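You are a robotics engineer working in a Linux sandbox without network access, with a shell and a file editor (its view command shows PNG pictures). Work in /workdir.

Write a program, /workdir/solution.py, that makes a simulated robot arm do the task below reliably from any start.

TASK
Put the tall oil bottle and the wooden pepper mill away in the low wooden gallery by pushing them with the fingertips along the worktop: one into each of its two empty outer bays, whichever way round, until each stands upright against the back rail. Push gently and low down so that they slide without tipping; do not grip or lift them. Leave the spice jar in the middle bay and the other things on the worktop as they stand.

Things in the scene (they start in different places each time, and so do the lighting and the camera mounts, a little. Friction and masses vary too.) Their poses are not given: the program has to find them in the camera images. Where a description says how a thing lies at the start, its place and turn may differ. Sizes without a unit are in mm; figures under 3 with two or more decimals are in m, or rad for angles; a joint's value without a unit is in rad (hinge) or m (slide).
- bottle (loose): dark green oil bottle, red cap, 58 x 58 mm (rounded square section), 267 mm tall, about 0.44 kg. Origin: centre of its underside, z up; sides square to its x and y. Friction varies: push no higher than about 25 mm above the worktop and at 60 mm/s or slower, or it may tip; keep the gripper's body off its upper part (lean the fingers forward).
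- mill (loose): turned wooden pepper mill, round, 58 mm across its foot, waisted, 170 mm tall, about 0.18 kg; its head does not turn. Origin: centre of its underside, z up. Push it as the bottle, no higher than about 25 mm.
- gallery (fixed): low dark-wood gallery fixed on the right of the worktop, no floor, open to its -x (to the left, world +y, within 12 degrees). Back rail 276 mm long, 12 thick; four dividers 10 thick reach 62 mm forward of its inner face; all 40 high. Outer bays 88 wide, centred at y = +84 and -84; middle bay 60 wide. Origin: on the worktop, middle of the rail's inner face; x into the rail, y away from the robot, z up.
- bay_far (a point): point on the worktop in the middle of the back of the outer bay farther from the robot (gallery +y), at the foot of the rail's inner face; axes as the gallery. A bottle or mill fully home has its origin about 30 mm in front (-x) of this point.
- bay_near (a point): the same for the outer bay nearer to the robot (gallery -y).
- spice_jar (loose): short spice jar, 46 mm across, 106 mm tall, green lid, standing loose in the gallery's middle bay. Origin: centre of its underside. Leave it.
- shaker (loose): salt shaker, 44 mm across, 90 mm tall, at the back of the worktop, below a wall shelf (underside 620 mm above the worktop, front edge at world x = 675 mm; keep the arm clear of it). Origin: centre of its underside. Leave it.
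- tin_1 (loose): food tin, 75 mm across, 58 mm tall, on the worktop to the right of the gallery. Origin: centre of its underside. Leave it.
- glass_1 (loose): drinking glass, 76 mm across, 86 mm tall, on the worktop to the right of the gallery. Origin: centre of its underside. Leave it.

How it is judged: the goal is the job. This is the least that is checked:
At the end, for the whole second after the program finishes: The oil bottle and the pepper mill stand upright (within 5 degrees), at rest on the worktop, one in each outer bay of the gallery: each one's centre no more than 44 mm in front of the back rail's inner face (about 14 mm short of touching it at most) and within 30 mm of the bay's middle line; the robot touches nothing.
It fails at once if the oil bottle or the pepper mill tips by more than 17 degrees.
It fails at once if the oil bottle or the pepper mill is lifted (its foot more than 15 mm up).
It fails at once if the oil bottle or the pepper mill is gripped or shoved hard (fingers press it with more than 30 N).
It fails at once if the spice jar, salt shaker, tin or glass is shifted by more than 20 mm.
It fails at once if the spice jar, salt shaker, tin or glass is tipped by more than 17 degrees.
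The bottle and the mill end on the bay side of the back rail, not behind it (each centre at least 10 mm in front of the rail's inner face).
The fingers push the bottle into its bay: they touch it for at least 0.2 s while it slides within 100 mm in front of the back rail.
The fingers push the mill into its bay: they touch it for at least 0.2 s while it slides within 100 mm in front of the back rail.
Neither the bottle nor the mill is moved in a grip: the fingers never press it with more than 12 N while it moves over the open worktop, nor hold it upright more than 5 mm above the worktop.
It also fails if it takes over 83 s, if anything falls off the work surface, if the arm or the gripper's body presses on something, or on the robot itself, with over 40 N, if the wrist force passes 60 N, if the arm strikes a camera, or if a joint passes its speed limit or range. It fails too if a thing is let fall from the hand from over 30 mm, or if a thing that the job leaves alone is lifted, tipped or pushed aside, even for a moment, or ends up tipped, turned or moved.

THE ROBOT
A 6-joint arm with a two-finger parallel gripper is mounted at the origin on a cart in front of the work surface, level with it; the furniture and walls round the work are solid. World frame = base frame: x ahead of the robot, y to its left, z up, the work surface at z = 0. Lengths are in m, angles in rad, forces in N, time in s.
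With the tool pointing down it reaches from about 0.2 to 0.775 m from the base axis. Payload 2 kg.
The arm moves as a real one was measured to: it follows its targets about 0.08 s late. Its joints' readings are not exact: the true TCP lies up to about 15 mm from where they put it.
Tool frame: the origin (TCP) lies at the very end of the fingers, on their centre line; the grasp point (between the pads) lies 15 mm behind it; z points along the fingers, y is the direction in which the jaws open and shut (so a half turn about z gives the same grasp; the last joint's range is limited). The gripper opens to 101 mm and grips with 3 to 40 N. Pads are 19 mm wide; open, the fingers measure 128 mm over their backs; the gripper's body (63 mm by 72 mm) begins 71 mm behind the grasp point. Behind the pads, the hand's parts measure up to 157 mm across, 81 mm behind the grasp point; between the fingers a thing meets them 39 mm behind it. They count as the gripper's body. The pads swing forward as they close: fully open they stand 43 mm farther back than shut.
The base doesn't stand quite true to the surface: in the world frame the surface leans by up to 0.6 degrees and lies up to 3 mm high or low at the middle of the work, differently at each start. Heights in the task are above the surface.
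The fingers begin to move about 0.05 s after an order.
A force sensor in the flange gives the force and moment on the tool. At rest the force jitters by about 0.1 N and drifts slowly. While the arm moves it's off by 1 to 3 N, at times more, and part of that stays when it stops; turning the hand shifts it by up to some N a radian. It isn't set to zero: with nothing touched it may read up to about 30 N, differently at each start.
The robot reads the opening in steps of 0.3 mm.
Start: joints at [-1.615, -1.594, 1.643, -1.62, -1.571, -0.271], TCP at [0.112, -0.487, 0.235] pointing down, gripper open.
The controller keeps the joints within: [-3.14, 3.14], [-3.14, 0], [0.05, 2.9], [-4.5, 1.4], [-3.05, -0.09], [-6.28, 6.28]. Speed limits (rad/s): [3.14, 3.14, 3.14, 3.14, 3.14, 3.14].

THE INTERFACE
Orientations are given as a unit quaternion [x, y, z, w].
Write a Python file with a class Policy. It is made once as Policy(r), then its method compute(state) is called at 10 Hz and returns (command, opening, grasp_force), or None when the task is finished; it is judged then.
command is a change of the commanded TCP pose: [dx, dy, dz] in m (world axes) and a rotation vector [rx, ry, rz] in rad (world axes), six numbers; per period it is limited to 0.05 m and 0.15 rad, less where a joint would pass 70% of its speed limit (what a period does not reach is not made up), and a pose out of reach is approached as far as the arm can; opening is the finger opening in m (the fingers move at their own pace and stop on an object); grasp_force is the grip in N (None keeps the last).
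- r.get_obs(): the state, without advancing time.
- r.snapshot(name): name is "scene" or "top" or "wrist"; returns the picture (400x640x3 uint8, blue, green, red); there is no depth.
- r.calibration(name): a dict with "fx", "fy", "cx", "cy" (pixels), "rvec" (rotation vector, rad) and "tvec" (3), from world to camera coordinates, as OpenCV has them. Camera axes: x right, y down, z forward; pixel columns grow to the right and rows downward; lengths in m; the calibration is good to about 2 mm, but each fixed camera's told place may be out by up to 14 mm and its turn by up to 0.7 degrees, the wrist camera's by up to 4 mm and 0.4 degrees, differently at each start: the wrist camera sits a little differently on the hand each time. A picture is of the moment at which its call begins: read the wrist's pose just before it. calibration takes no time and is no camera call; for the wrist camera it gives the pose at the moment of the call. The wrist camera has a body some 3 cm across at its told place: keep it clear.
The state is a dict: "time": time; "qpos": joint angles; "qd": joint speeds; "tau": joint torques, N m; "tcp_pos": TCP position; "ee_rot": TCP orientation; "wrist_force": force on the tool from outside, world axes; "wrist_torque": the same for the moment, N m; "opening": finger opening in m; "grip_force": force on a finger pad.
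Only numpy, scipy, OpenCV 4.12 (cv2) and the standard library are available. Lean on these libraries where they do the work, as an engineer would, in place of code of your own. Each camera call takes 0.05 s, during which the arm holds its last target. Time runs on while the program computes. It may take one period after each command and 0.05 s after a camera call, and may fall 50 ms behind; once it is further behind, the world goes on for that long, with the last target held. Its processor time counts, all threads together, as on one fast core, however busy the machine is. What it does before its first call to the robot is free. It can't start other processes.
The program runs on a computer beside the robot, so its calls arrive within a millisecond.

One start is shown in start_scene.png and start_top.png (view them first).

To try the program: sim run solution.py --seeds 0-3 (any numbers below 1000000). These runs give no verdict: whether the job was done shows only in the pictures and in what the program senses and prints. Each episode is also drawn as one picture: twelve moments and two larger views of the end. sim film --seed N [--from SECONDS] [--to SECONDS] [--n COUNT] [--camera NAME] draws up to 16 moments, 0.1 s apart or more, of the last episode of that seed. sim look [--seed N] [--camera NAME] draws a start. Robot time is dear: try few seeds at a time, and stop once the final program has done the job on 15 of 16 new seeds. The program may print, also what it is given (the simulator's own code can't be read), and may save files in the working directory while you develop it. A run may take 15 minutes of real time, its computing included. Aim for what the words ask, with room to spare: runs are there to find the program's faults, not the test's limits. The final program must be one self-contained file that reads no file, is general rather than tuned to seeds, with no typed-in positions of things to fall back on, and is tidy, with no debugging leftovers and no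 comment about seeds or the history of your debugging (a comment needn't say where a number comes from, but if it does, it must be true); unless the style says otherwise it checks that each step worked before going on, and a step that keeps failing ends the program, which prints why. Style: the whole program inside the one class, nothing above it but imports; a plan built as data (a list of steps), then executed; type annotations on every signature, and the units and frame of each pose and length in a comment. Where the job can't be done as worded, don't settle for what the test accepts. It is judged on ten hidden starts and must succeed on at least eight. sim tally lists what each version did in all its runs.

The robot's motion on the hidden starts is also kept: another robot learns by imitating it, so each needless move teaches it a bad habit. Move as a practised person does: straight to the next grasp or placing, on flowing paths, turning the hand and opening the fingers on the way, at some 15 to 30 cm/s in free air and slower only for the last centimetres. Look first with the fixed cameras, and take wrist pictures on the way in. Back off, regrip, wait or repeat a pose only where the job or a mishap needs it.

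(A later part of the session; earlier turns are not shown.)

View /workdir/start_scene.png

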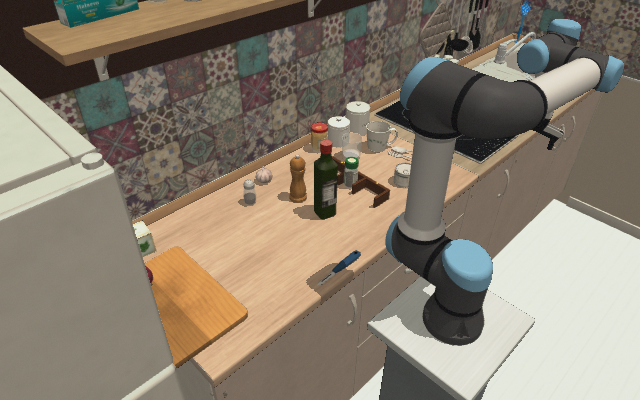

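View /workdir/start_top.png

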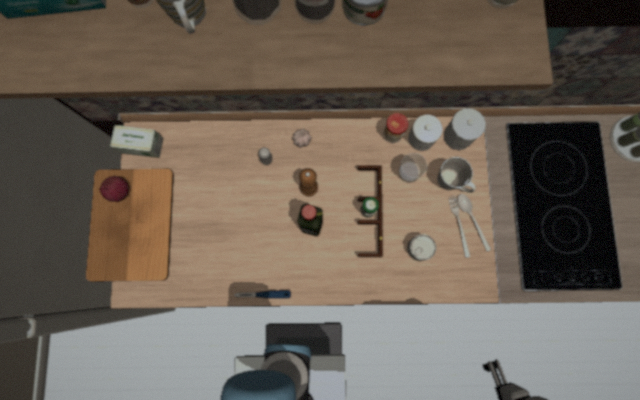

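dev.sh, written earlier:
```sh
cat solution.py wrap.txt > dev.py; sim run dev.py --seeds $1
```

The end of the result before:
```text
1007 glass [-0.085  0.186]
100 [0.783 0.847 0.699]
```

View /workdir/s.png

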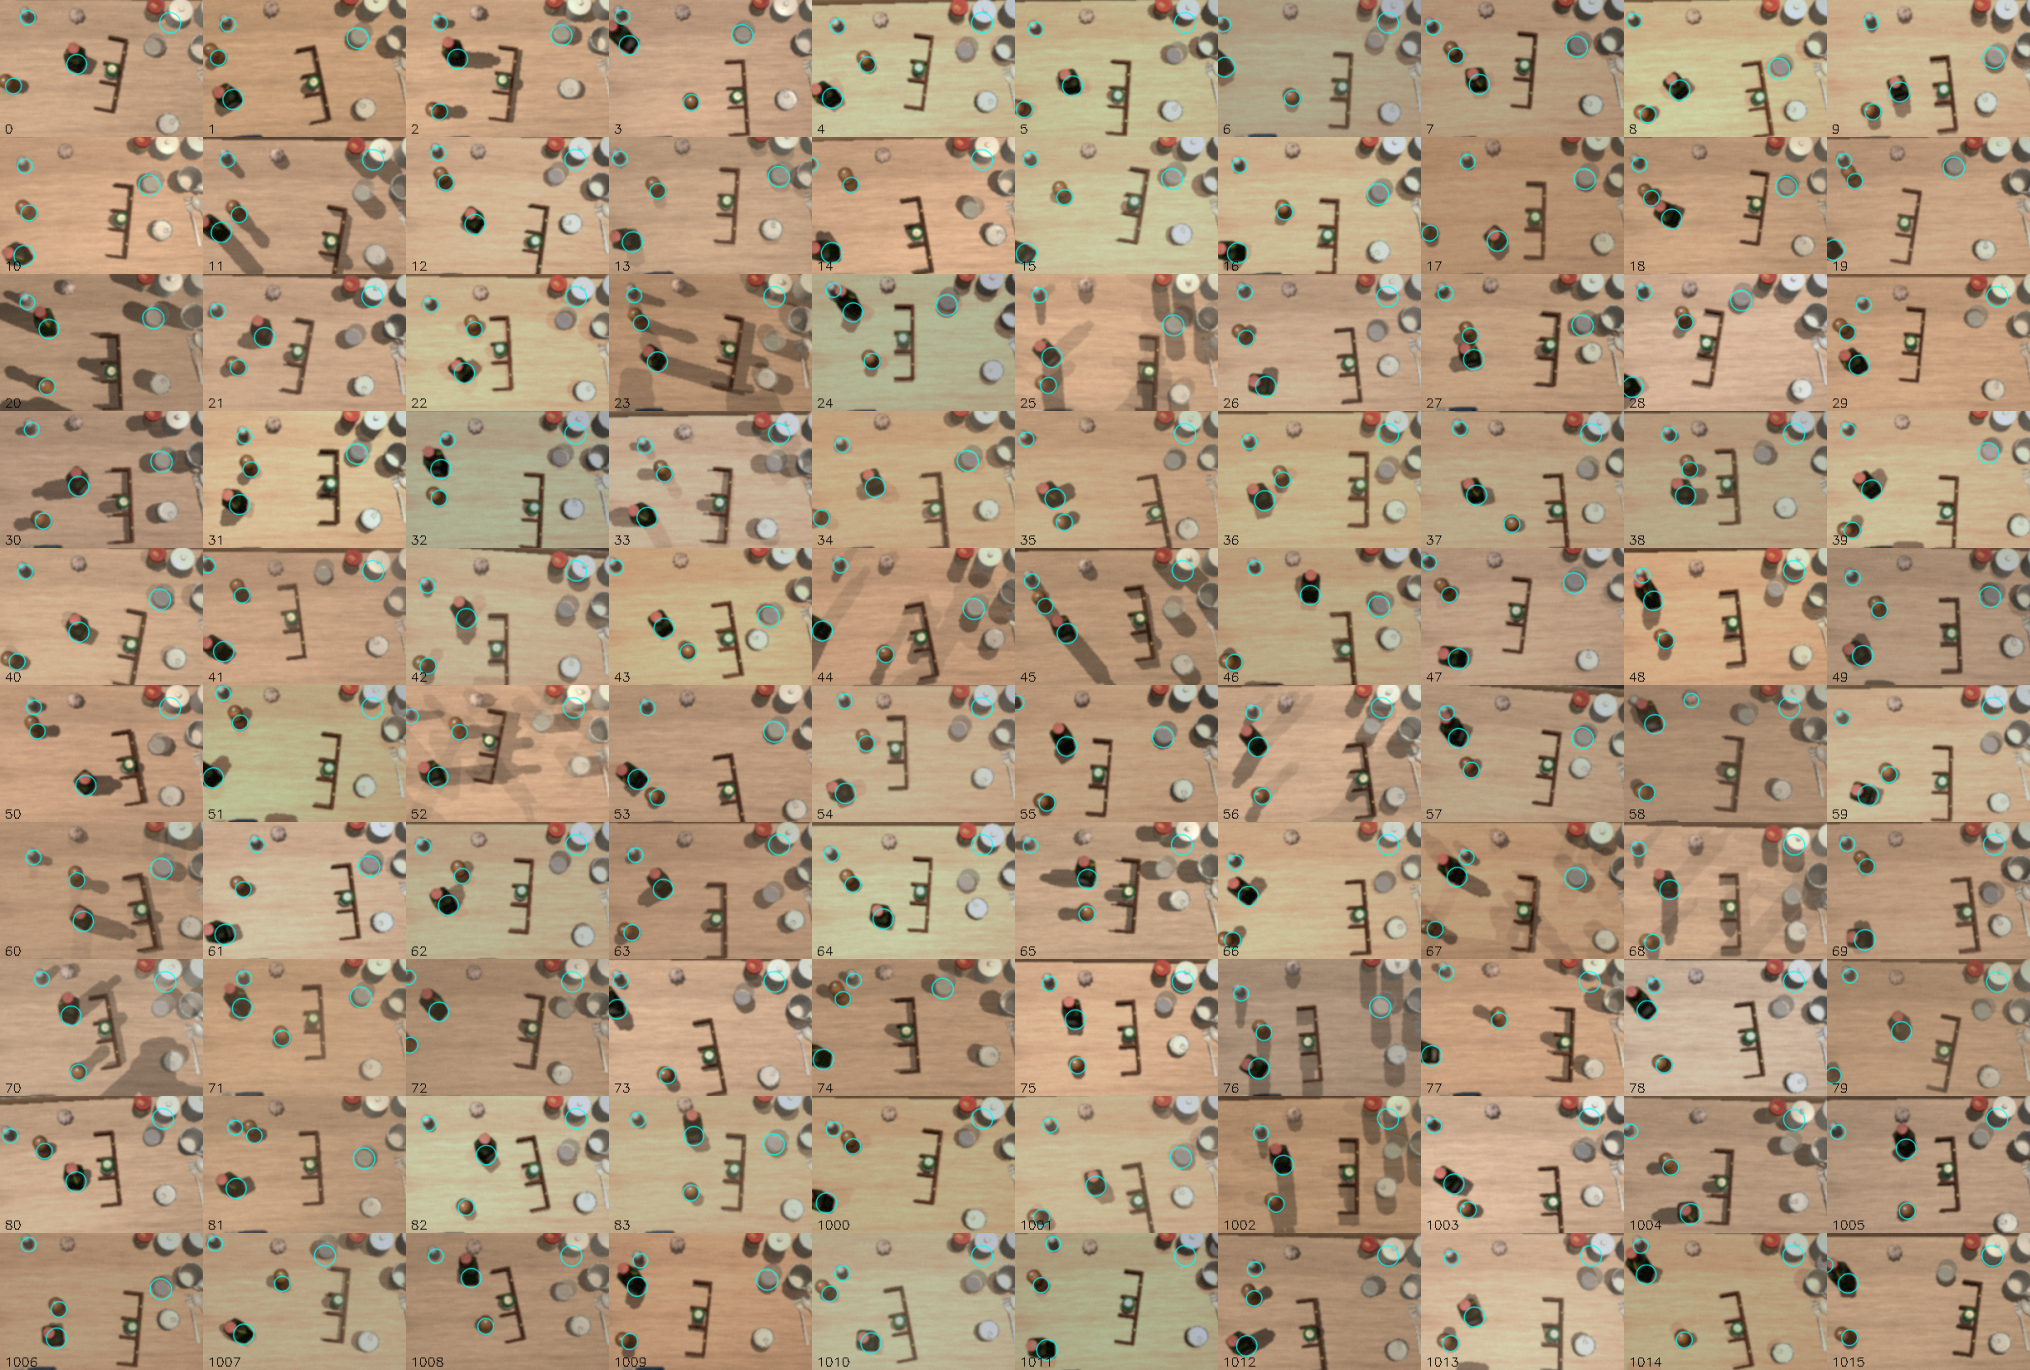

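```bash
cd /workdir && cat solution.py
```

```bash
cd /workdir && cat t10.py t7.py dev.sh m.py; sim tally
```

```text
from itertools import permutations, product
from typing import Any, Callable, Generator, Optional

import cv2
import numpy as np
from scipy.optimize import least_squares
from scipy.spatial.transform import Rotation
from scipy.special import comb


class Policy:
    """Pushes the oil bottle and the pepper mill into the outer bays of the gallery.

    The hand leans forward with its fingers a little apart. The two tips rest on a side of the bottle, or
    cradle the mill, so each thing follows the hand along a gentle curve. The top camera finds the things,
    a list of steps is planned, and wrist pictures correct each step while it runs.

    Lengths are in m, angles in rad, forces in N, speeds in m/s. "World" is the base frame as the joint
    readings give it. There are two kinds of pose, both in the world frame unless a comment says otherwise:
      thing pose (x, y, z, yaw): the thing's origin and its turn about z;
      hand pose (x, y, z, heading, lean): the TCP, the direction of pushing, and the fingers' tilt from
      straight down towards that direction. The wrist camera is on the forward, upper side of the hand.
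    A stroke is one unbroken push; the hand enters and leaves it at a gate, a little behind and above the thing.
    """

    # Outlines of the standing things: (height above the foot, half width), m, in the thing's frame.
    PROFILE = {
        "bottle": [(0.0, 0.027), (0.003, 0.03), (0.05, 0.03), (0.1, 0.03), (0.15, 0.03), (0.192, 0.03),
                   (0.213, 0.016), (0.24, 0.016), (0.24, 0.0175), (0.267, 0.0175)],
        "mill": [(0.0, 0.0292), (0.005, 0.0292), (0.011, 0.0285), (0.016, 0.0255), (0.028, 0.0273),
                 (0.042, 0.0262), (0.06, 0.0216), (0.078, 0.018), (0.095, 0.0202), (0.11, 0.024),
                 (0.116, 0.0235), (0.132, 0.0253), (0.146, 0.0214), (0.161, 0.007)],
        "jar": [(0.0, 0.026), (0.106, 0.026)],
    }
    # Upright cylinders that enclose each thing: (radius, height), m.
    BULK = {"bottle": [(0.037, 0.205), (0.02, 0.267)], "mill": [(0.029, 0.17)],
            "jar": [(0.026, 0.106)], "shaker": [(0.028, 0.09)], "glass": [(0.04, 0.086)]}
    HALF = 0.0295                                   # m, half width of the bottle's and the mill's foot
    CORNER = {"bottle": 0.0137, "mill": 0.0295}     # m, radius of the foot's corners
    DIVIDERS = (-0.133, -0.035, 0.035, 0.133)       # m, gallery y
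    BAYS = {"near": -0.084, "far": 0.084}           # m, gallery y
    # Room that the robot keeps out of: (low corner, high corner), m, world frame.
    KEEP_OUT = np.array([
        [(0.2, 0.62, -1.0), (2.0, 2.0, 2.0)],       # fridge
        [(0.675, -2.0, 0.62), (2.0, 2.0, 2.0)],     # wall shelf
        [(0.86, -2.0, -1.0), (2.0, 2.0, 2.0)],      # back wall
        [(0.28, 0.46, -1.0), (2.0, 2.0, 0.1)],      # left end of the worktop
        [(0.28, 0.38, -1.0), (2.0, 2.0, 0.025)],    # chopping board
        [(0.28, -0.02, -1.0), (0.33, 0.22, 0.02)],  # front strip, with the peeler
        [(0.755, -2.0, -1.0), (2.0, 0.03, 0.06)]])  # back strip, with the garlic

    # Spheres that stand in for the hand: (x, y, z, radius), m, tool frame. The last is the wrist camera.
    HAND = np.array([(0, s * y, z, r) for y, z, r in ((0.017, -0.012, 0.012), (0.02, -0.04, 0.02),
                                                     (0.02, -0.075, 0.027)) for s in (-1, 1)]
                    + [(0, 0, z, 0.048) for z in (-0.12, -0.17, -0.22, -0.27)] + [(0.0835, 0.0064, -0.172, 0.025)])
    # The open fingers in a wrist picture from a truly mounted camera: row of the tips, and columns of the
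    # inner edges 22 rows below that (pixels); and how far those edges are in front of the camera (m).
    FINGERS = (265.2, 153.8, 437.7)
    FINGER_DEPTH = 0.1506

    GAP = 0.024                                     # m, opening of the fingers
    LEAN = np.radians(40)                           # rad, tilt of the fingers while pushing
    HEIGHT = 0.011                                  # m, TCP above the worktop; the tips touch 8 mm higher
    REACH = {"bottle": 0.035, "mill": 0.03}         # m, from the TCP forward to the pushed thing's axis
    GATE = np.array([0.04, 0.045])                  # m, behind and above contact: where a push is entered and left
    FLARE = np.array([0.018, 0.0])                  # m, behind and above contact: the bend between it and the gate
    OVERRUN = 0.004                                 # m, how far past the seen rail a push may creep to feel it
    TRAVEL_SPEED, PUSH_SPEED, TOUCH_SPEED, CREEP_SPEED = 0.28, 0.05, 0.03, 0.0035      # m/s
    ACCELERATION = 0.5                              # m/s^2
    PERIOD = 0.1                                    # s
    LAG = 0.75                                      # share of a period's move that the arm has still to make
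    TRIES = 4
    TOLERATED = 3.0                                 # planning breach at which a 20 mm margin is used up
    BLOCKED = 100.0                                 # planning cost of a breach beyond that

    class StepFailed(Exception):
        """A step did not work; the message says why."""

    def __init__(self, r: Any) -> None:
        cv2.setNumThreads(1)
        self.r = r
        self.shapes = self.build_shapes()
        self.things: dict[str, np.ndarray] = {}     # thing poses
        self.sighted: set[str] = set()              # things that the wrist camera has measured
        self.stowed: dict[str, str] = {}            # the bay of each thing that is put away
        self.mount = np.zeros(3)                    # m, wrist camera frame: correction to its told place
        self.tilt = np.zeros(2)                     # rad, world x and y: correction to the hand's told lean
        self.state: dict = {}
        self.forces: list[np.ndarray] = []          # N, world axes, one for each period
        self.targets: list[np.ndarray] = []         # hand poses commanded, one for each period
        self.junction = np.zeros(5)                 # hand pose at which the next move takes over
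        self.speed = 0.0
        self.spare = self.PERIOD                    # s of the current period that no move has used yet
        self.program = self.run()

    def compute(self, state: dict) -> Optional[tuple[np.ndarray, float, float]]:
        self.state = state
        self.forces.append(np.asarray(state["wrist_force"], float))
        self.note_shortfall()
        pose = next(self.program, None)
        if pose is None:
            return None
        last = self.targets[-1]
        turn = Rotation.from_matrix(self.tool_axes(pose) @ self.tool_axes(last).T).as_rotvec()
        self.targets.append(pose)
        return np.r_[pose[:3] - last[:3], turn], self.GAP, 20.0

    def note_shortfall(self) -> None:
        """If the controller has cut a command short, correct the record so that the next command makes it up."""
        hand = self.measured_hand(self.state)
        self.targets = self.targets or [hand, hand]
        move = self.targets[-1] - self.targets[-2]
        error = hand - (self.targets[-1] - self.LAG * move)
        error[3] = self.wrap(error[3])
        metric = (1, 1, 1, 0.2, 0.2)                # m per rad for the angles
        if np.linalg.norm(error * metric) > 0.003 + 0.25 * np.linalg.norm(move * metric):
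            self.targets[-1] = self.targets[-1] + error

    # ------------------------------------------------------------------------------------------ geometry

    def build_shapes(self) -> dict[str, list[np.ndarray]]:
        """Each thing as a list of convex pieces: corner points, m, in its own frame (the hand: tool frame)."""
        def box(xs: tuple, ys: tuple, zs: tuple) -> np.ndarray:
            return np.array([(x, y, z) for x in xs for y in ys for z in zs])

        def board(x0: float, x1: float, y0: float, y1: float) -> np.ndarray:
            ease, end, top = 0.0018, 0.004, 0.0385
            return np.vstack([box((x0, x1), (y0 + end, y1 - end), (ease, top - ease)),
                              box((x0 + end, x1 - end), (y0, y1), (ease, top - ease)),
                              box((x0 + ease, x1 - ease), (y0 + ease, y1 - ease), (0.0, top))])

        angle = (np.arange(32) + 0.5) * np.pi / 16
        circle = np.column_stack([np.cos(angle), np.sin(angle)])
        shapes = {}
        for name, profile in self.PROFILE.items():
            rings = []
            for z, half in profile:
                corner = self.CORNER[name] if name == "bottle" and half > 0.02 else half
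                rings.append(np.column_stack([corner * circle + (half - corner) * np.sign(circle), np.full(32, z)]))
            shapes[name] = [np.vstack(pair) for pair in zip(rings, rings[1:])]
        shapes["gallery"] = [board(0.0, 0.012, -0.138, 0.138)] + [
            board(-0.062, 0.006, y - 0.005, y + 0.005) for y in self.DIVIDERS]
        shapes["hand"] = [box((-0.01, 0.01), (s * self.GAP / 2, s * (self.GAP / 2 + 0.012)), (-0.035, -0.002))
                          for s in (-1, 1)] + [box((-0.008, 0.008), (-0.038, 0.038), (-0.11, -0.035))]
        return shapes

    @staticmethod
    def to_world(points: np.ndarray, pose: np.ndarray) -> np.ndarray:
        """Points (m) from the frame of a thing pose to the world frame."""
        c, s = np.cos(pose[3]), np.sin(pose[3])
        return points @ np.array([[c, s, 0], [-s, c, 0], [0, 0, 1]]) + pose[:3]

    def to_local(self, points: np.ndarray, pose: np.ndarray) -> np.ndarray:
        """Points (m) from the world frame to the frame of a thing pose."""
        return self.to_world(points - pose[:3], np.array([0, 0, 0, -pose[3]]))

    @staticmethod
    def wrap(angle: float, period: float = 2 * np.pi) -> float:
        return (angle + period / 2) % period - period / 2

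    @staticmethod
    def bezier(controls: np.ndarray, count: int) -> np.ndarray:
        """Samples (..., count, d) of Bezier curves with control points (..., n, d)."""
        degree = controls.shape[-2] - 1
        k, t = np.arange(degree + 1), np.linspace(0, 1, count)[:, None]
        return (comb(degree, k) * t ** k * (1 - t) ** (degree - k)) @ controls

    @staticmethod
    def tool_axes(hand: np.ndarray) -> np.ndarray:
        """Rotation matrices, tool to world, of hand poses (..., 5)."""
        ch, sh, cl, sl = np.cos(hand[..., 3]), np.sin(hand[..., 3]), np.cos(hand[..., 4]), np.sin(hand[..., 4])
        return np.stack([ch * cl, sh, ch * sl, sh * cl, -ch, sh * sl, sl, 0 * ch, -cl], -1).reshape(ch.shape + (3, 3))

    def measured_hand(self, state: dict) -> np.ndarray:
        """The hand pose that the joint readings give."""
        axes = Rotation.from_quat(state["ee_rot"]).as_matrix()
        return np.r_[state["tcp_pos"], np.arctan2(axes[0, 1], -axes[1, 1]), np.arctan2(axes[2, 0], -axes[2, 2])]

    def behind(self, poses: np.ndarray, hold: np.ndarray) -> np.ndarray:
        """Hand poses that push a thing at poses (x, y, z, heading); hold: its axis ahead and left of the TCP, m."""
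        x, y, z, heading = np.moveaxis(poses, -1, 0)
        c, s = np.cos(heading), np.sin(heading)
        return np.stack([x - c * hold[0] + s * hold[1], y - s * hold[0] - c * hold[1], z + self.HEIGHT,
                         heading, np.full_like(x, self.LEAN)], -1)

    @staticmethod
    def backed(hand: np.ndarray, offset: np.ndarray) -> np.ndarray:
        """Hand poses moved by offset: (back against the heading, up), m."""
        heading, zero = hand[..., 3], 0 * hand[..., 3]
        return hand + np.stack([-offset[0] * np.cos(heading), -offset[0] * np.sin(heading),
                                zero + offset[1], zero, zero], -1)

    def home(self, bay: str) -> np.ndarray:
        """Thing pose against the rail in the middle of a bay."""
        gallery = self.things["gallery"]
        return np.r_[self.to_world(np.array([-self.HALF, self.BAYS[bay], 0.0]), gallery), gallery[3]]

    def layout(self) -> dict[str, np.ndarray]:
        """Thing poses of all that stands about; the spice jar is taken to be in the middle of its bay."""
        jar = np.r_[self.to_world(np.array([-0.028, 0.0, 0.0]), self.things["gallery"]), 0.0]
        return {**self.things, "jar": jar}

    # ---------------------------------------------------------------------------------------- perception

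    @staticmethod
    def camera(calibration: dict, shift: np.ndarray) -> dict:
        """Pinhole model, world to camera; shift (m, camera frame) corrects the told place."""
        return {"R": Rotation.from_rotvec(calibration["rvec"]).as_matrix(),
                "t": np.ravel(calibration["tvec"]) + shift,
                "f": np.array([calibration["fx"], calibration["fy"]]),
                "c": np.array([calibration["cx"], calibration["cy"]])}

    @staticmethod
    def project(view: dict, points: np.ndarray) -> np.ndarray:
        """Pixel places of world points (m)."""
        p = points @ view["R"].T + view["t"]
        return p[..., :2] / np.maximum(p[..., 2:], 1e-3) * view["f"] + view["c"]

    @staticmethod
    def lookup(picture: np.ndarray, uv: np.ndarray) -> np.ndarray:
        """Values of a picture at pixel places (..., 2); zero outside it."""
        grid = np.ascontiguousarray(uv.reshape(len(uv), -1, 2), np.float32)
        return cv2.remap(picture, grid, None, cv2.INTER_LINEAR).reshape(uv.shape[:-1] + picture.shape[2:])

    def take_picture(self, name: str) -> dict:
        """A picture with its camera model, the pixels free of the hand, and log colours relative to the worktop."""
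        state = self.r.get_obs()
        view = self.camera(self.r.calibration(name), self.mount * (name == "wrist"))
        view["image"] = self.r.snapshot(name).astype(np.float32)
        view["hand"] = self.measured_hand(state)
        axes = self.tool_axes(view["hand"])
        view["free"] = 1 - self.silhouette(view, [p @ axes.T + view["hand"][:3] for p in self.shapes["hand"]], 4)
        worktop = np.stack(np.meshgrid(np.arange(0.32, 0.8, 0.01), np.arange(-0.3, 0.36, 0.01), [0.0]), -1)
        uv = self.project(view, worktop.reshape(-1, 3))
        colours = self.lookup(view["image"], uv)[self.lookup(view["free"], uv) > 0]
        if len(colours) < 20:
            raise self.StepFailed(f"the {name} camera does not show the worktop")
        wood = np.median(colours[colours[:, 1] >= np.percentile(colours[:, 1], 35)], axis=0)
        view["log"] = cv2.split(cv2.log((cv2.GaussianBlur(view["image"], (0, 0), 0.8) + 6) / (wood + 6)))
        return view

    def calibrate_mount(self) -> None:
        """Correct the wrist camera's told place from where it shows the open fingers."""
        model = self.camera(self.r.calibration("wrist"), np.zeros(3))
        grey = self.r.snapshot("wrist").astype(np.float32).mean(2)

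        def edge(place: tuple, outward: tuple, half_length: int) -> float:
            steps, normal = np.arange(-20, 21), np.array(outward) / np.hypot(*outward)
            along = np.arange(-half_length, half_length + 1)[:, None, None] * normal[::-1] * (-1, 1)
            profile = self.lookup(grey, place + steps[:, None] * normal + along).mean(0)
< truncated lines 251-713 >
...ays taken crosswise and then pairs of strokes are only considered while no cheap plan has been found.
        """
        names = sorted({"bottle", "mill"} - self.stowed.keys(), key=lambda name: self.things[name][0])
        bays = [bay for bay in self.BAYS if bay not in self.stowed.values()]
        pairings = [list(zip(names, order)) for order in permutations(bays)]
        best: tuple[float, list[dict]] = (self.BLOCKED, [])
        for pairs, jobs in product((False, True), pairings):
            if best[0] < (12 if pairs else 5):
                break
            options = [self.plan_jobs(order, pairs, best[0]) for order in permutations(jobs)]
            for cost, strokes in sorted(options, key=lambda option: option[0]):
                if cost + 1.5 < best[0]:
                    price, steps = self.join_up(strokes, rising)
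                    best = min(best, (cost + price, steps), key=lambda option: option[0])
        if not best[1]:
            raise self.StepFailed("there is no clear way to push what is left into the bays")
        return best[1]

    def plan_jobs(self, jobs: tuple, pairs: bool, limit: float) -> tuple[float, list[tuple[dict, dict]]]:
        """Cost and strokes, each with the layout at its start, for (thing, bay) jobs in turn; stops past a limit."""
        cost, strokes, layout = 0.0, [], self.layout()
        for name, bay in jobs:
            price, way = self.plan_thing(name, bay, layout, pairs)
            cost += price
            if cost > limit:
                break
            for stroke in way:
                strokes.append((stroke, layout))
                layout = {**layout, name: self.stroke_controls(stroke, stroke["shape"][None], layout[name])[0, -1]}
        return cost, strokes

    def join_up(self, strokes: list[tuple[dict, dict]], rising: bool) -> tuple[float, list[dict]]:
        """The steps for a series of strokes, each with the layout at its start, and the cost of travelling."""
        cost, steps, origin = 0.0, [], self.junction
        for stroke, layout in strokes:
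            start = layout[stroke["thing"]]
            shape, price = self.plan_travel(origin, self.stroke_gate(stroke, start, 0), layout, rising)
            steps += [{"do": "travel", "stroke": stroke, "shape": shape, "rising": rising},
                      {"do": "close_in", "stroke": stroke},
                      {"do": "push", "stroke": stroke},
                      {"do": "back_off", "stroke": stroke, "last": stroke is strokes[-1][0]},
                      {"do": "check", "stroke": stroke}]
            cost, origin, rising = cost + price, self.stroke_gate(stroke, start, -1), True
        return cost, steps

    # ----------------------------------------------------------------------------------------- execution

    def run(self) -> Generator[np.ndarray, None, None]:
        """Look, plan and do the steps, yielding a hand pose for each period; after a mishap, plan anew."""
        self.junction = self.targets[-1]
        self.calibrate_mount()
        reason = ""
        for _ in range(self.TRIES):
            moved, step = len(self.targets) > 2, None
            try:
                if not moved:
                    self.survey()
                for step in self.plan(rising=moved):
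                    yield from getattr(self, step["do"])(step)
                print("done:", ", ".join(f"the {name} is in the {bay} bay" for name, bay in self.stowed.items()))
                return
            except self.StepFailed as failure:
                reason = str(failure)
                print("a step failed:", reason)
            if step is not None:
                yield from self.recover(step)
            elif moved:
                break
        print("giving up:", reason)

    def follow(self, route: Callable[[], tuple[np.ndarray, np.ndarray]],
               watch: Callable[[float], bool]) -> Generator[np.ndarray, None, None]:
        """Move along route(), which gives hand poses and their speed limits, and blend in any change to it.

        watch(distance left, m) runs each period and may end the move by returning True.
        """
        path, limits = route()
        index, at, slack = np.arange(len(path)), 0.0, self.junction - path[0]

        def sample(poses: np.ndarray) -> np.ndarray:
            return np.array([np.interp(at, index, column) for column in poses.T])

        while True:
            move = np.diff(path, axis=0)
            length = np.linalg.norm(move * (1, 1, 1, 0.06, 0.06), axis=1) + 1e-9
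            run = np.r_[0, np.cumsum(length)]
            turning = np.linalg.norm(move[:, 3:], axis=1) / length
            bending = np.linalg.norm(np.gradient(move[:, :3] / length[:, None], axis=0), axis=1) / length
            easy = np.minimum(0.9 / (turning + 1e-6), np.sqrt(1.5 * self.ACCELERATION / (bending + 1e-6)))
            energy = np.minimum(limits, np.r_[easy, np.inf]) ** 2 + 2 * self.ACCELERATION * run
            allowed = np.sqrt(np.maximum(np.minimum.accumulate(energy[::-1])[::-1] - 2 * self.ACCELERATION * run, 0))
            before = here = np.interp(at, index, run)
            while self.spare > 1e-6 and here < run[-1]:
                self.speed = min(self.speed + 0.01 * self.ACCELERATION,
                                 max(np.interp(here, run, allowed), self.CREEP_SPEED))
                here, self.spare = here + 0.01 * self.speed, self.spare - 0.01
            at, left = np.interp(here, run, index), max(run[-1] - here, 0.0)
            slack = slack * min(0.87, left / (run[-1] - before))
            self.junction = sample(path) + slack
            if left == 0 and limits[-1] > 0 and self.spare > 1e-6:
                return
            self.spare = self.PERIOD
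            yield self.junction
            if left == 0 or watch(left):
                return
            previous, (path, limits) = sample(path), route()
            slack = slack + previous - sample(path)

    def load(self) -> tuple[float, float]:
        """Force (N) that has lately come onto the hand: against its heading, and upwards."""
        change = self.forces[-1] - np.median(self.forces[-9:-3] or self.forces, axis=0)
        heading = self.junction[3]
        return -change[0] * np.cos(heading) - change[1] * np.sin(heading), change[2]

    def keep_off_worktop(self, *poses: np.ndarray) -> None:
        """If the fingertips scrape the worktop, raise the thing poses from which their height is taken."""
        if self.load()[1] > 6:
            for pose in poses:
                pose[2] += 0.003

    def adapt(self, stroke: dict) -> None:
        """Bend a stroke to the latest thing poses."""
        if stroke["final"]:
            start, layout = self.things[stroke["thing"]], self.layout()
            stroke["shape"] = self.optimise(lambda batch: self.stroke_terms(stroke, batch, start, layout),
                                            stroke["shape"], 6)[0]

    def travel(self, step: dict) -> Generator[np.ndarray, None, None]:
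        """Go to the gate behind a thing; picture the gallery and the thing as each first comes into sight."""
        stroke, origin = step["stroke"], self.junction
        name = stroke["thing"]
        wanted = [thing for thing in ("gallery", name) if thing not in self.sighted]

        def route() -> tuple[np.ndarray, np.ndarray]:
            gate = self.stroke_gate(stroke, self.things[name], 0)
            controls = self.travel_controls(step["shape"][None], origin, gate, step["rising"])[0]
            return self.bezier(controls, 80), np.r_[np.full(79, self.TRAVEL_SPEED), 0.1]

        def watch(left: float) -> bool:
            if np.hypot(*self.load()) > 15:
                raise self.StepFailed(f"the hand met something on its way to the {name}")
            due = [thing for thing in wanted if left > 0.04 and self.in_sight(thing)]
            if due:
                view = self.take_picture("wrist")
                for thing in due:
                    wanted.remove(thing)
                    if self.measure(view, thing, 0.015, 0.002) and thing == name:
                        self.adapt(stroke)
            return False

        yield from self.follow(route, watch)

    def close_in(self, step: dict) -> Generator[np.ndarray, None, None]:
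        """Measure the thing from close by, then swoop down to it at pushing height."""
        stroke = step["stroke"]
        name = stroke["thing"]
        if not self.measure(self.take_picture("wrist"), name, 0.02, 0.012):
            raise self.StepFailed(f"the wrist camera does not show the {name} where it should be")
        if not self.stowed:                         # the gallery's height is as yet rough: this one is better
            gallery = self.things["gallery"]
            gallery[2] += (0.6 if "gallery" in self.sighted else 1.0) * (self.things[name][2] - gallery[2])
        self.adapt(stroke)
        correction = self.stroke_gate(stroke, self.things[name], 0) - self.junction
        if np.linalg.norm(correction[:2]) > 0.035 or abs(correction[3]) > 0.4:
            raise self.StepFailed(f"the {name} stands too differently from the plan")

        def route() -> tuple[np.ndarray, np.ndarray]:
            gate = self.stroke_gate(stroke, self.things[name], 0)
            controls = np.array([gate, self.backed(gate, self.FLARE - self.GATE), self.backed(gate, -self.GATE)])
            return self.bezier(controls, 30), np.interp(np.arange(30), (0, 24), (0.11, self.TOUCH_SPEED))

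        def watch(left: float) -> bool:
            self.keep_off_worktop(self.things[name])
            if self.load()[0] > 9:
                raise self.StepFailed(f"the fingers met something before the {name}")
            return False

        yield from self.follow(route, watch)

    def push(self, step: dict) -> Generator[np.ndarray, None, None]:
        """Push a thing along its curve, watching how it sits on the fingers, until the rail is felt."""
        stroke = step["stroke"]
        name, final = stroke["thing"], stroke["final"]
        start = self.things[name].copy()
        hold = np.array([self.REACH[name], 0.0])    # m, the thing's axis ahead and left of the TCP
        marks: list[float] = []                     # m left to go at which pictures are due
        misses = 0

        def curve() -> np.ndarray:
            return self.bezier(self.stroke_controls(stroke, stroke["shape"][None], start)[0], 80)

        def route() -> tuple[np.ndarray, np.ndarray]:
            path = self.behind(curve(), hold)
            if final:
                inward = self.things["gallery"][3]
                path = np.vstack([path, path[-1] + self.OVERRUN * np.array([np.cos(inward), np.sin(inward), 0, 0, 0])])
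            left = np.linalg.norm(path[:, :2] - path[-1, :2], axis=1)
            limits = np.clip(self.CREEP_SPEED + 2.5 * (left - self.OVERRUN * final), self.CREEP_SPEED, self.PUSH_SPEED)
            return path, np.r_[limits[:-1], 0.0]

        def carry(hand: np.ndarray) -> None:
            centre, poses = self.to_world(np.r_[hold, 0], hand[:4]), curve()
            height = poses[np.argmin(np.linalg.norm(poses[:, :2] - centre[:2], axis=1)), 2]
            self.things[name] = np.r_[centre[:2], height, hand[3]]

        def watch(left: float) -> bool:
            nonlocal misses
            carry(self.measured_hand(self.state))
            self.keep_off_worktop(start, self.things["gallery"])
            resistance = self.load()[0]
            if final and left < 0.012 and resistance > 3:
                return True
            if resistance > 8:
                raise self.StepFailed(f"the {name} has run into something")
            if marks and left < marks[-1]:
                marks.pop()
                view = self.take_picture("wrist")
                carry(view["hand"])
                if left < 0.11 and final:
                    self.measure(view, "gallery", 0.008, 0.004)
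                misses = 0 if self.measure(view, name, 0.008, 0.002) else misses + 1
                hold[:] = self.to_local(self.things[name][:3], view["hand"][:4])[:2]
                twist = self.wrap(self.things[name][3] - view["hand"][3], np.pi / 2)
                if misses > 1 or abs(hold[1]) > 0.014 or abs(twist) > 0.35:
                    raise self.StepFailed(f"the {name} has slipped off the fingertips")
            return False

        length = np.linalg.norm(np.diff(route()[0] * (1, 1, 1, 0.06, 0), axis=0), axis=1).sum()
        marks += [mark for mark in (0.035, 0.08, 0.13, 0.2, 0.27, 0.34, 0.41) if mark < length - 0.04] + [length - 0.02]
        yield from self.follow(route, watch)

    def back_off(self, step: dict) -> Generator[np.ndarray, None, None]:
        """Draw the fingers back and up from the thing they have pushed."""
        self.speed, origin = 0.0, self.junction
        path = self.bezier(np.array([origin, self.backed(origin, self.FLARE), self.backed(origin, self.GATE)]), 30)
        limits = np.r_[np.full(29, 0.15), 0.0 if step["last"] else 0.12]
        yield from self.follow(lambda: (path, limits), lambda left: False)

    def check(self, step: dict) -> Generator[np.ndarray, None, None]:
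        """See where a stroke has left its thing; the last stroke must leave it against the rail."""
        stroke = step["stroke"]
        name, view = stroke["thing"], self.take_picture("wrist")
        if not self.measure(view, name, 0.012, 0.002):
            raise self.StepFailed(f"the wrist camera does not show the {name} standing where it was pushed")
        if stroke["final"]:
            self.measure(view, "gallery", 0.008, 0.003)
            pose, home = self.things[name], self.home(stroke["bay"])
            ahead, aside, _ = self.to_local(pose[:3], home)     # m, gallery axes
            twist = abs(self.wrap(pose[3] - home[3], np.pi / 2))
            gap = -ahead - (self.HALF - self.CORNER[name]) * (np.cos(twist) + np.sin(twist) - 1)
            place = f"{1000 * gap:.1f} mm off the rail and {1000 * aside:.1f} mm off the middle of its bay"
            if gap > 0.004 or abs(aside) > 0.018:
                raise self.StepFailed(f"the {name} is {place}")
            print(f"the {name} is home: {place}")
            self.stowed[name] = stroke["bay"]
        yield from ()

    def recover(self, step: dict) -> Generator[np.ndarray, None, None]:
        """After a failed step, get the fingers clear and measure the step's thing afresh."""
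        self.speed = 0.0
        if step["do"] == "travel":
            path = np.linspace(self.junction, self.targets[-4:][0], 10)
            yield from self.follow(lambda: (path, np.r_[np.full(9, 0.1), 0.0]), lambda left: False)
            return
        if step["do"] != "check":
            yield from self.back_off({"last": True})
        try:
            self.measure(self.take_picture("wrist"), step["stroke"]["thing"], 0.04, 0.002)
        except self.StepFailed as failure:
            print("a step failed:", failure)
```

```text
import pickle,cv2,numpy as np
from solution import Policy
np.set_printoptions(precision=3,suppress=True,linewidth=170)
D=[pickle.load(open(f'd/p{k}.pk','rb')) for k in (0,1,37)]
cal={k:sum(d['c_top'][k] for d in D)/3 for k in D[0]['c_top']}
class Rb:
    def get_obs(s): return D[0]['st']
    def calibration(s,n): return cal
    def snapshot(s,n): return s.im
r=Rb();T=[];S=[];A=[]
for i in list(range(84))+list(range(1000,1016)):
    r.im=cv2.imread(f'L/top_{i}.png');P=Policy(r);f=P.fit;q={}
    def fit(*a):
        o=f(*a);q[a[1]]=max(q.get(a[1],0),o[1]);return o
    P.fit=fit
    try:P.survey()
    except P.StepFailed as e: print(i,e);continue
    A.append(list(q.values()));S.append(P.things);v=P.take_picture('top');o=np.clip(r.im*1.3,0,255).astype('u1')
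    a=np.linspace(0,6.28,30)
    for n,rad in(('glass',.04),('shaker',.028),('mill',.029),('bottle',.037)):
        cv2.polylines(o,[np.round(P.project(v,P.things[n][:3]+rad*np.c_[np.cos(a),np.sin(a),0*a])*4).astype('i4')],True,(255,255,0),1,cv2.LINE_AA,2)
    cv2.putText(o,str(i),(215,275),0,.5,(0,0,0));T.append(cv2.resize(o[115:280,210:455],None,fx=.83,fy=.83,interpolation=cv2.INTER_AREA))
    g=P.to_local(P.things['glass'][:3],P.things['gallery'])
    if g[0]<-.03: print(i,'glass',g[:2])
print(len(S),np.min(A,0));pickle.dump(S,open('d/scenes.pk','wb'))
cv2.imwrite('s.png',np.vstack([np.hstack(T[i*10:i*10+10]) for i in range(len(T)//10)]))
import pickle,cv2,numpy as np,time,sys
from solution import Policy
from scipy.spatial.transform import Rotation as R
from multiprocessing import Pool
np.set_printoptions(precision=3,suppress=True,linewidth=170)
S=pickle.load(open('d/scenes.pk','rb'));D=pickle.load(open('d/p0.pk','rb'))
src=open('t6.py').read();exec(src[src.index('def why'):src.index('P=Policy(None);L')])
def scene(i):
    if i<40: return S[i]
    g=np.random.default_rng(i);P=Policy(None)
    while 1:
        t={'gallery':np.array([g.uniform(.45,.58),g.uniform(-.29,-.1),0,-np.pi/2+g.uniform(-.21,.21)]),'shaker':np.array([g.uniform(.72,.79),g.uniform(.06,.24),0,0])}
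        for n in('bottle','mill'): t[n]=np.array([g.uniform(.41,.68),g.uniform(-.1,.21),0,g.uniform(0,1.57)])
        d=lambda a,b:np.linalg.norm(t[a][:2]-t[b][:2])
        if d('bottle','mill')>.09 and min(d('bottle','shaker'),d('mill','shaker'))>.1 and all(P.to_local(t[n][:3],t['gallery'])[0]<-.12 for n in('bottle','mill')) and abs(t['bottle'][0]-t['mill'][0])>.03: return t
def one(i):
    class Rb:
        def calibration(s,n):
            c=dict(D['c_wrist']);Rc=R.from_rotvec(c['rvec']).as_matrix();h0=P.measured_hand(D['st']);A0=P.tool_axes(h0);A=P.tool_axes(s.h)
            Rn=Rc@A0@A.T;c['rvec']=R.from_matrix(Rn).as_rotvec();c['tvec']=Rc@h0[:3]+c['tvec']-Rn@s.h[:3];return c
    r=Rb();P=Policy(r);P.things=scene(i);P.junction=P.measured_hand(D['st']);t=time.process_time()
    try: st=P.plan(False)
    except P.StepFailed: return f'{i} FAIL {P.things}',None
    t=time.process_time()-t;lay=P.layout();o=P.junction;txt=f'{i} t{t:.1f}';paths=[];bad=t>4
    for s in st[::5]:
        k=s['stroke'];n=k['thing'];h=P.bezier(P.travel_controls(s['shape'][None],o,P.stroke_gate(k,lay[n],0),s['rising'])[0],80)
        left=np.r_[np.cumsum(np.linalg.norm(np.diff(h[:,:3],axis=0),axis=1)[::-1])[::-1],0];see={}
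        for nm in ('gallery',n):
            v=[]
            for j in range(80):
                r.h=h[j]
                if P.in_sight(nm): v.append(left[j])
            see[nm]=np.round([v[0],v[-1]],2) if v else None
        cl=P.clearances(h,P.cylinders(lay)).min();w=why(P,k,lay[n],lay);c=P.bezier(P.stroke_controls(k,k['shape'][None],lay[n])[0],50)
        txt+=f" | {n} {k['bay']} f{np.degrees(c[0,3]):.0f} L{left[0]:.2f} z{h[:,2].max():.2f} cl{cl*1000:.0f} {see['gallery'] if not s['rising'] else ''}{see[n]} {w}"
        bad|=cl<.012 or max(w.values(),default=0)>1.5 or (not s['rising'] and (see['gallery'] is None or see['gallery'][0]-see['gallery'][1]<.04))
        paths.append((h,c));o=P.stroke_gate(k,lay[n],-1);lay={**lay,n:c[-1]}
    return txt+(' BAD' if bad else ''),(P.things,paths)
if __name__=='__main__':
    a,b=map(int,sys.argv[1:3]);out=Pool(4).map(one,range(a,b));T=[]
    for t,p in out:
        if b<=40 or 'BAD' in t or 'FAIL' in t: print(t)
    P=Policy(None)
    for t,p in out[:20]:
        im=np.full((400,450,3),255,'u1');f=lambda q:np.round(np.stack([(.4-q[...,1])*500,(.85-q[...,0])*500],-1)).astype('i4')
        if p:
            th,paths=p
            for n in('gallery','bottle','mill'):
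                for q in P.placed(n,th[n]): cv2.fillConvexPoly(im,cv2.convexHull(f(q)),{'gallery':(0,0,90),'bottle':(0,120,0),'mill':(0,140,230)}[n])
            cv2.circle(im,tuple(f(th['shaker'])),11,(150,150,150),-1)
            for h,c in paths:
                for q in h: cv2.circle(im,tuple(f(q)),1+int(q[2]*12),(255,150,0),1)
                cv2.polylines(im,[f(c)],False,(0,0,255),2)
                for q in c[::7]: cv2.line(im,tuple(f(q)),tuple(f(q[:2]-.05*np.array([np.cos(q[3]),np.sin(q[3])]))),(0,0,0),1)
        cv2.putText(im,t.split()[0],(5,20),0,.7,0);T.append(im[:340,:400])
    cv2.imwrite('s.png',np.vstack([np.hstack(T[i*5:i*5+5]) for i in range(4)]))
cat solution.py wrap.txt > dev.py; sim run dev.py --seeds $1
import cv2,numpy as np,glob
T=[]
for s in range(1000,1015):
    im=cv2.imread(sorted(glob.glob(f'pics/film_*_{s}.png'))[-1])
    a=cv2.resize(im[60:170,60:230],None,fx=1.45,fy=1.45,interpolation=cv2.INTER_CUBIC);b=cv2.resize(im[510:620,960:1130],None,fx=1.45,fy=1.45,interpolation=cv2.INTER_CUBIC)
    top=np.hstack([a,b]);w=top.shape[1];bot=np.hstack([cv2.resize(im[675:,:600],(w//2,200),interpolation=cv2.INTER_AREA),cv2.resize(im[780:1020,750:1070],(w-w//2,200),interpolation=cv2.INTER_AREA)])
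    o=np.vstack([top,bot]);cv2.putText(o,str(s),(3,18),0,.6,(0,255,255),2);T.append(o)
T.append(T[0]*0);cv2.imwrite('s.png',np.vstack([np.hstack(T[i*4:i*4+4]) for i in range(4)]))
version 1, probe.py: 3 runs, on seeds 0-1,25; peak wrist force 0 N, highest fall 0 mm, largest shift of a thing to be left alone 0 mm
version 2, probe2.py: 1 runs, on seeds 1; peak wrist force 6 N, highest fall 0 mm, largest shift of a thing to be left alone 0 mm
version 3, probe2.py: 1 runs, on seeds 1; peak wrist force 10 N, highest fall 0 mm, largest shift of a thing to be left alone 0 mm
version 4, dev.py: 1 runs, on seeds 1; peak wrist force 19 N, highest fall 0 mm, largest shift of a thing to be left alone 0 mm
version 5, dev.py: 4 runs, on seeds 4,12,20,25; peak wrist force 8 N, highest fall 0 mm, largest shift of a thing to be left alone 0 mm
version 6, dev.py: 4 runs, on seeds 0,18,24-25; peak wrist force 9 N, highest fall 0 mm, largest shift of a thing to be left alone 0 mm
version 7, dev.py: 1 runs, on seeds 30; peak wrist force 27 N, highest fall 0 mm, largest shift of a thing to be left alone 0 mm
version 8, dev.py: 1 runs, on seeds 30; peak wrist force 7 N, highest fall 0 mm, largest shift of a thing to be left alone 0 mm
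version 9, dev.py: 1 runs, on seeds 38; peak wrist force 6 N, highest fall 0 mm, largest shift of a thing to be left alone 0 mm
version 10, solution.py: 16 runs, on seeds 1000-1015; peak wrist force 13 N, highest fall 0 mm, largest shift of a thing to be left alone 0 mm
The program as it stands hasn't run.
```

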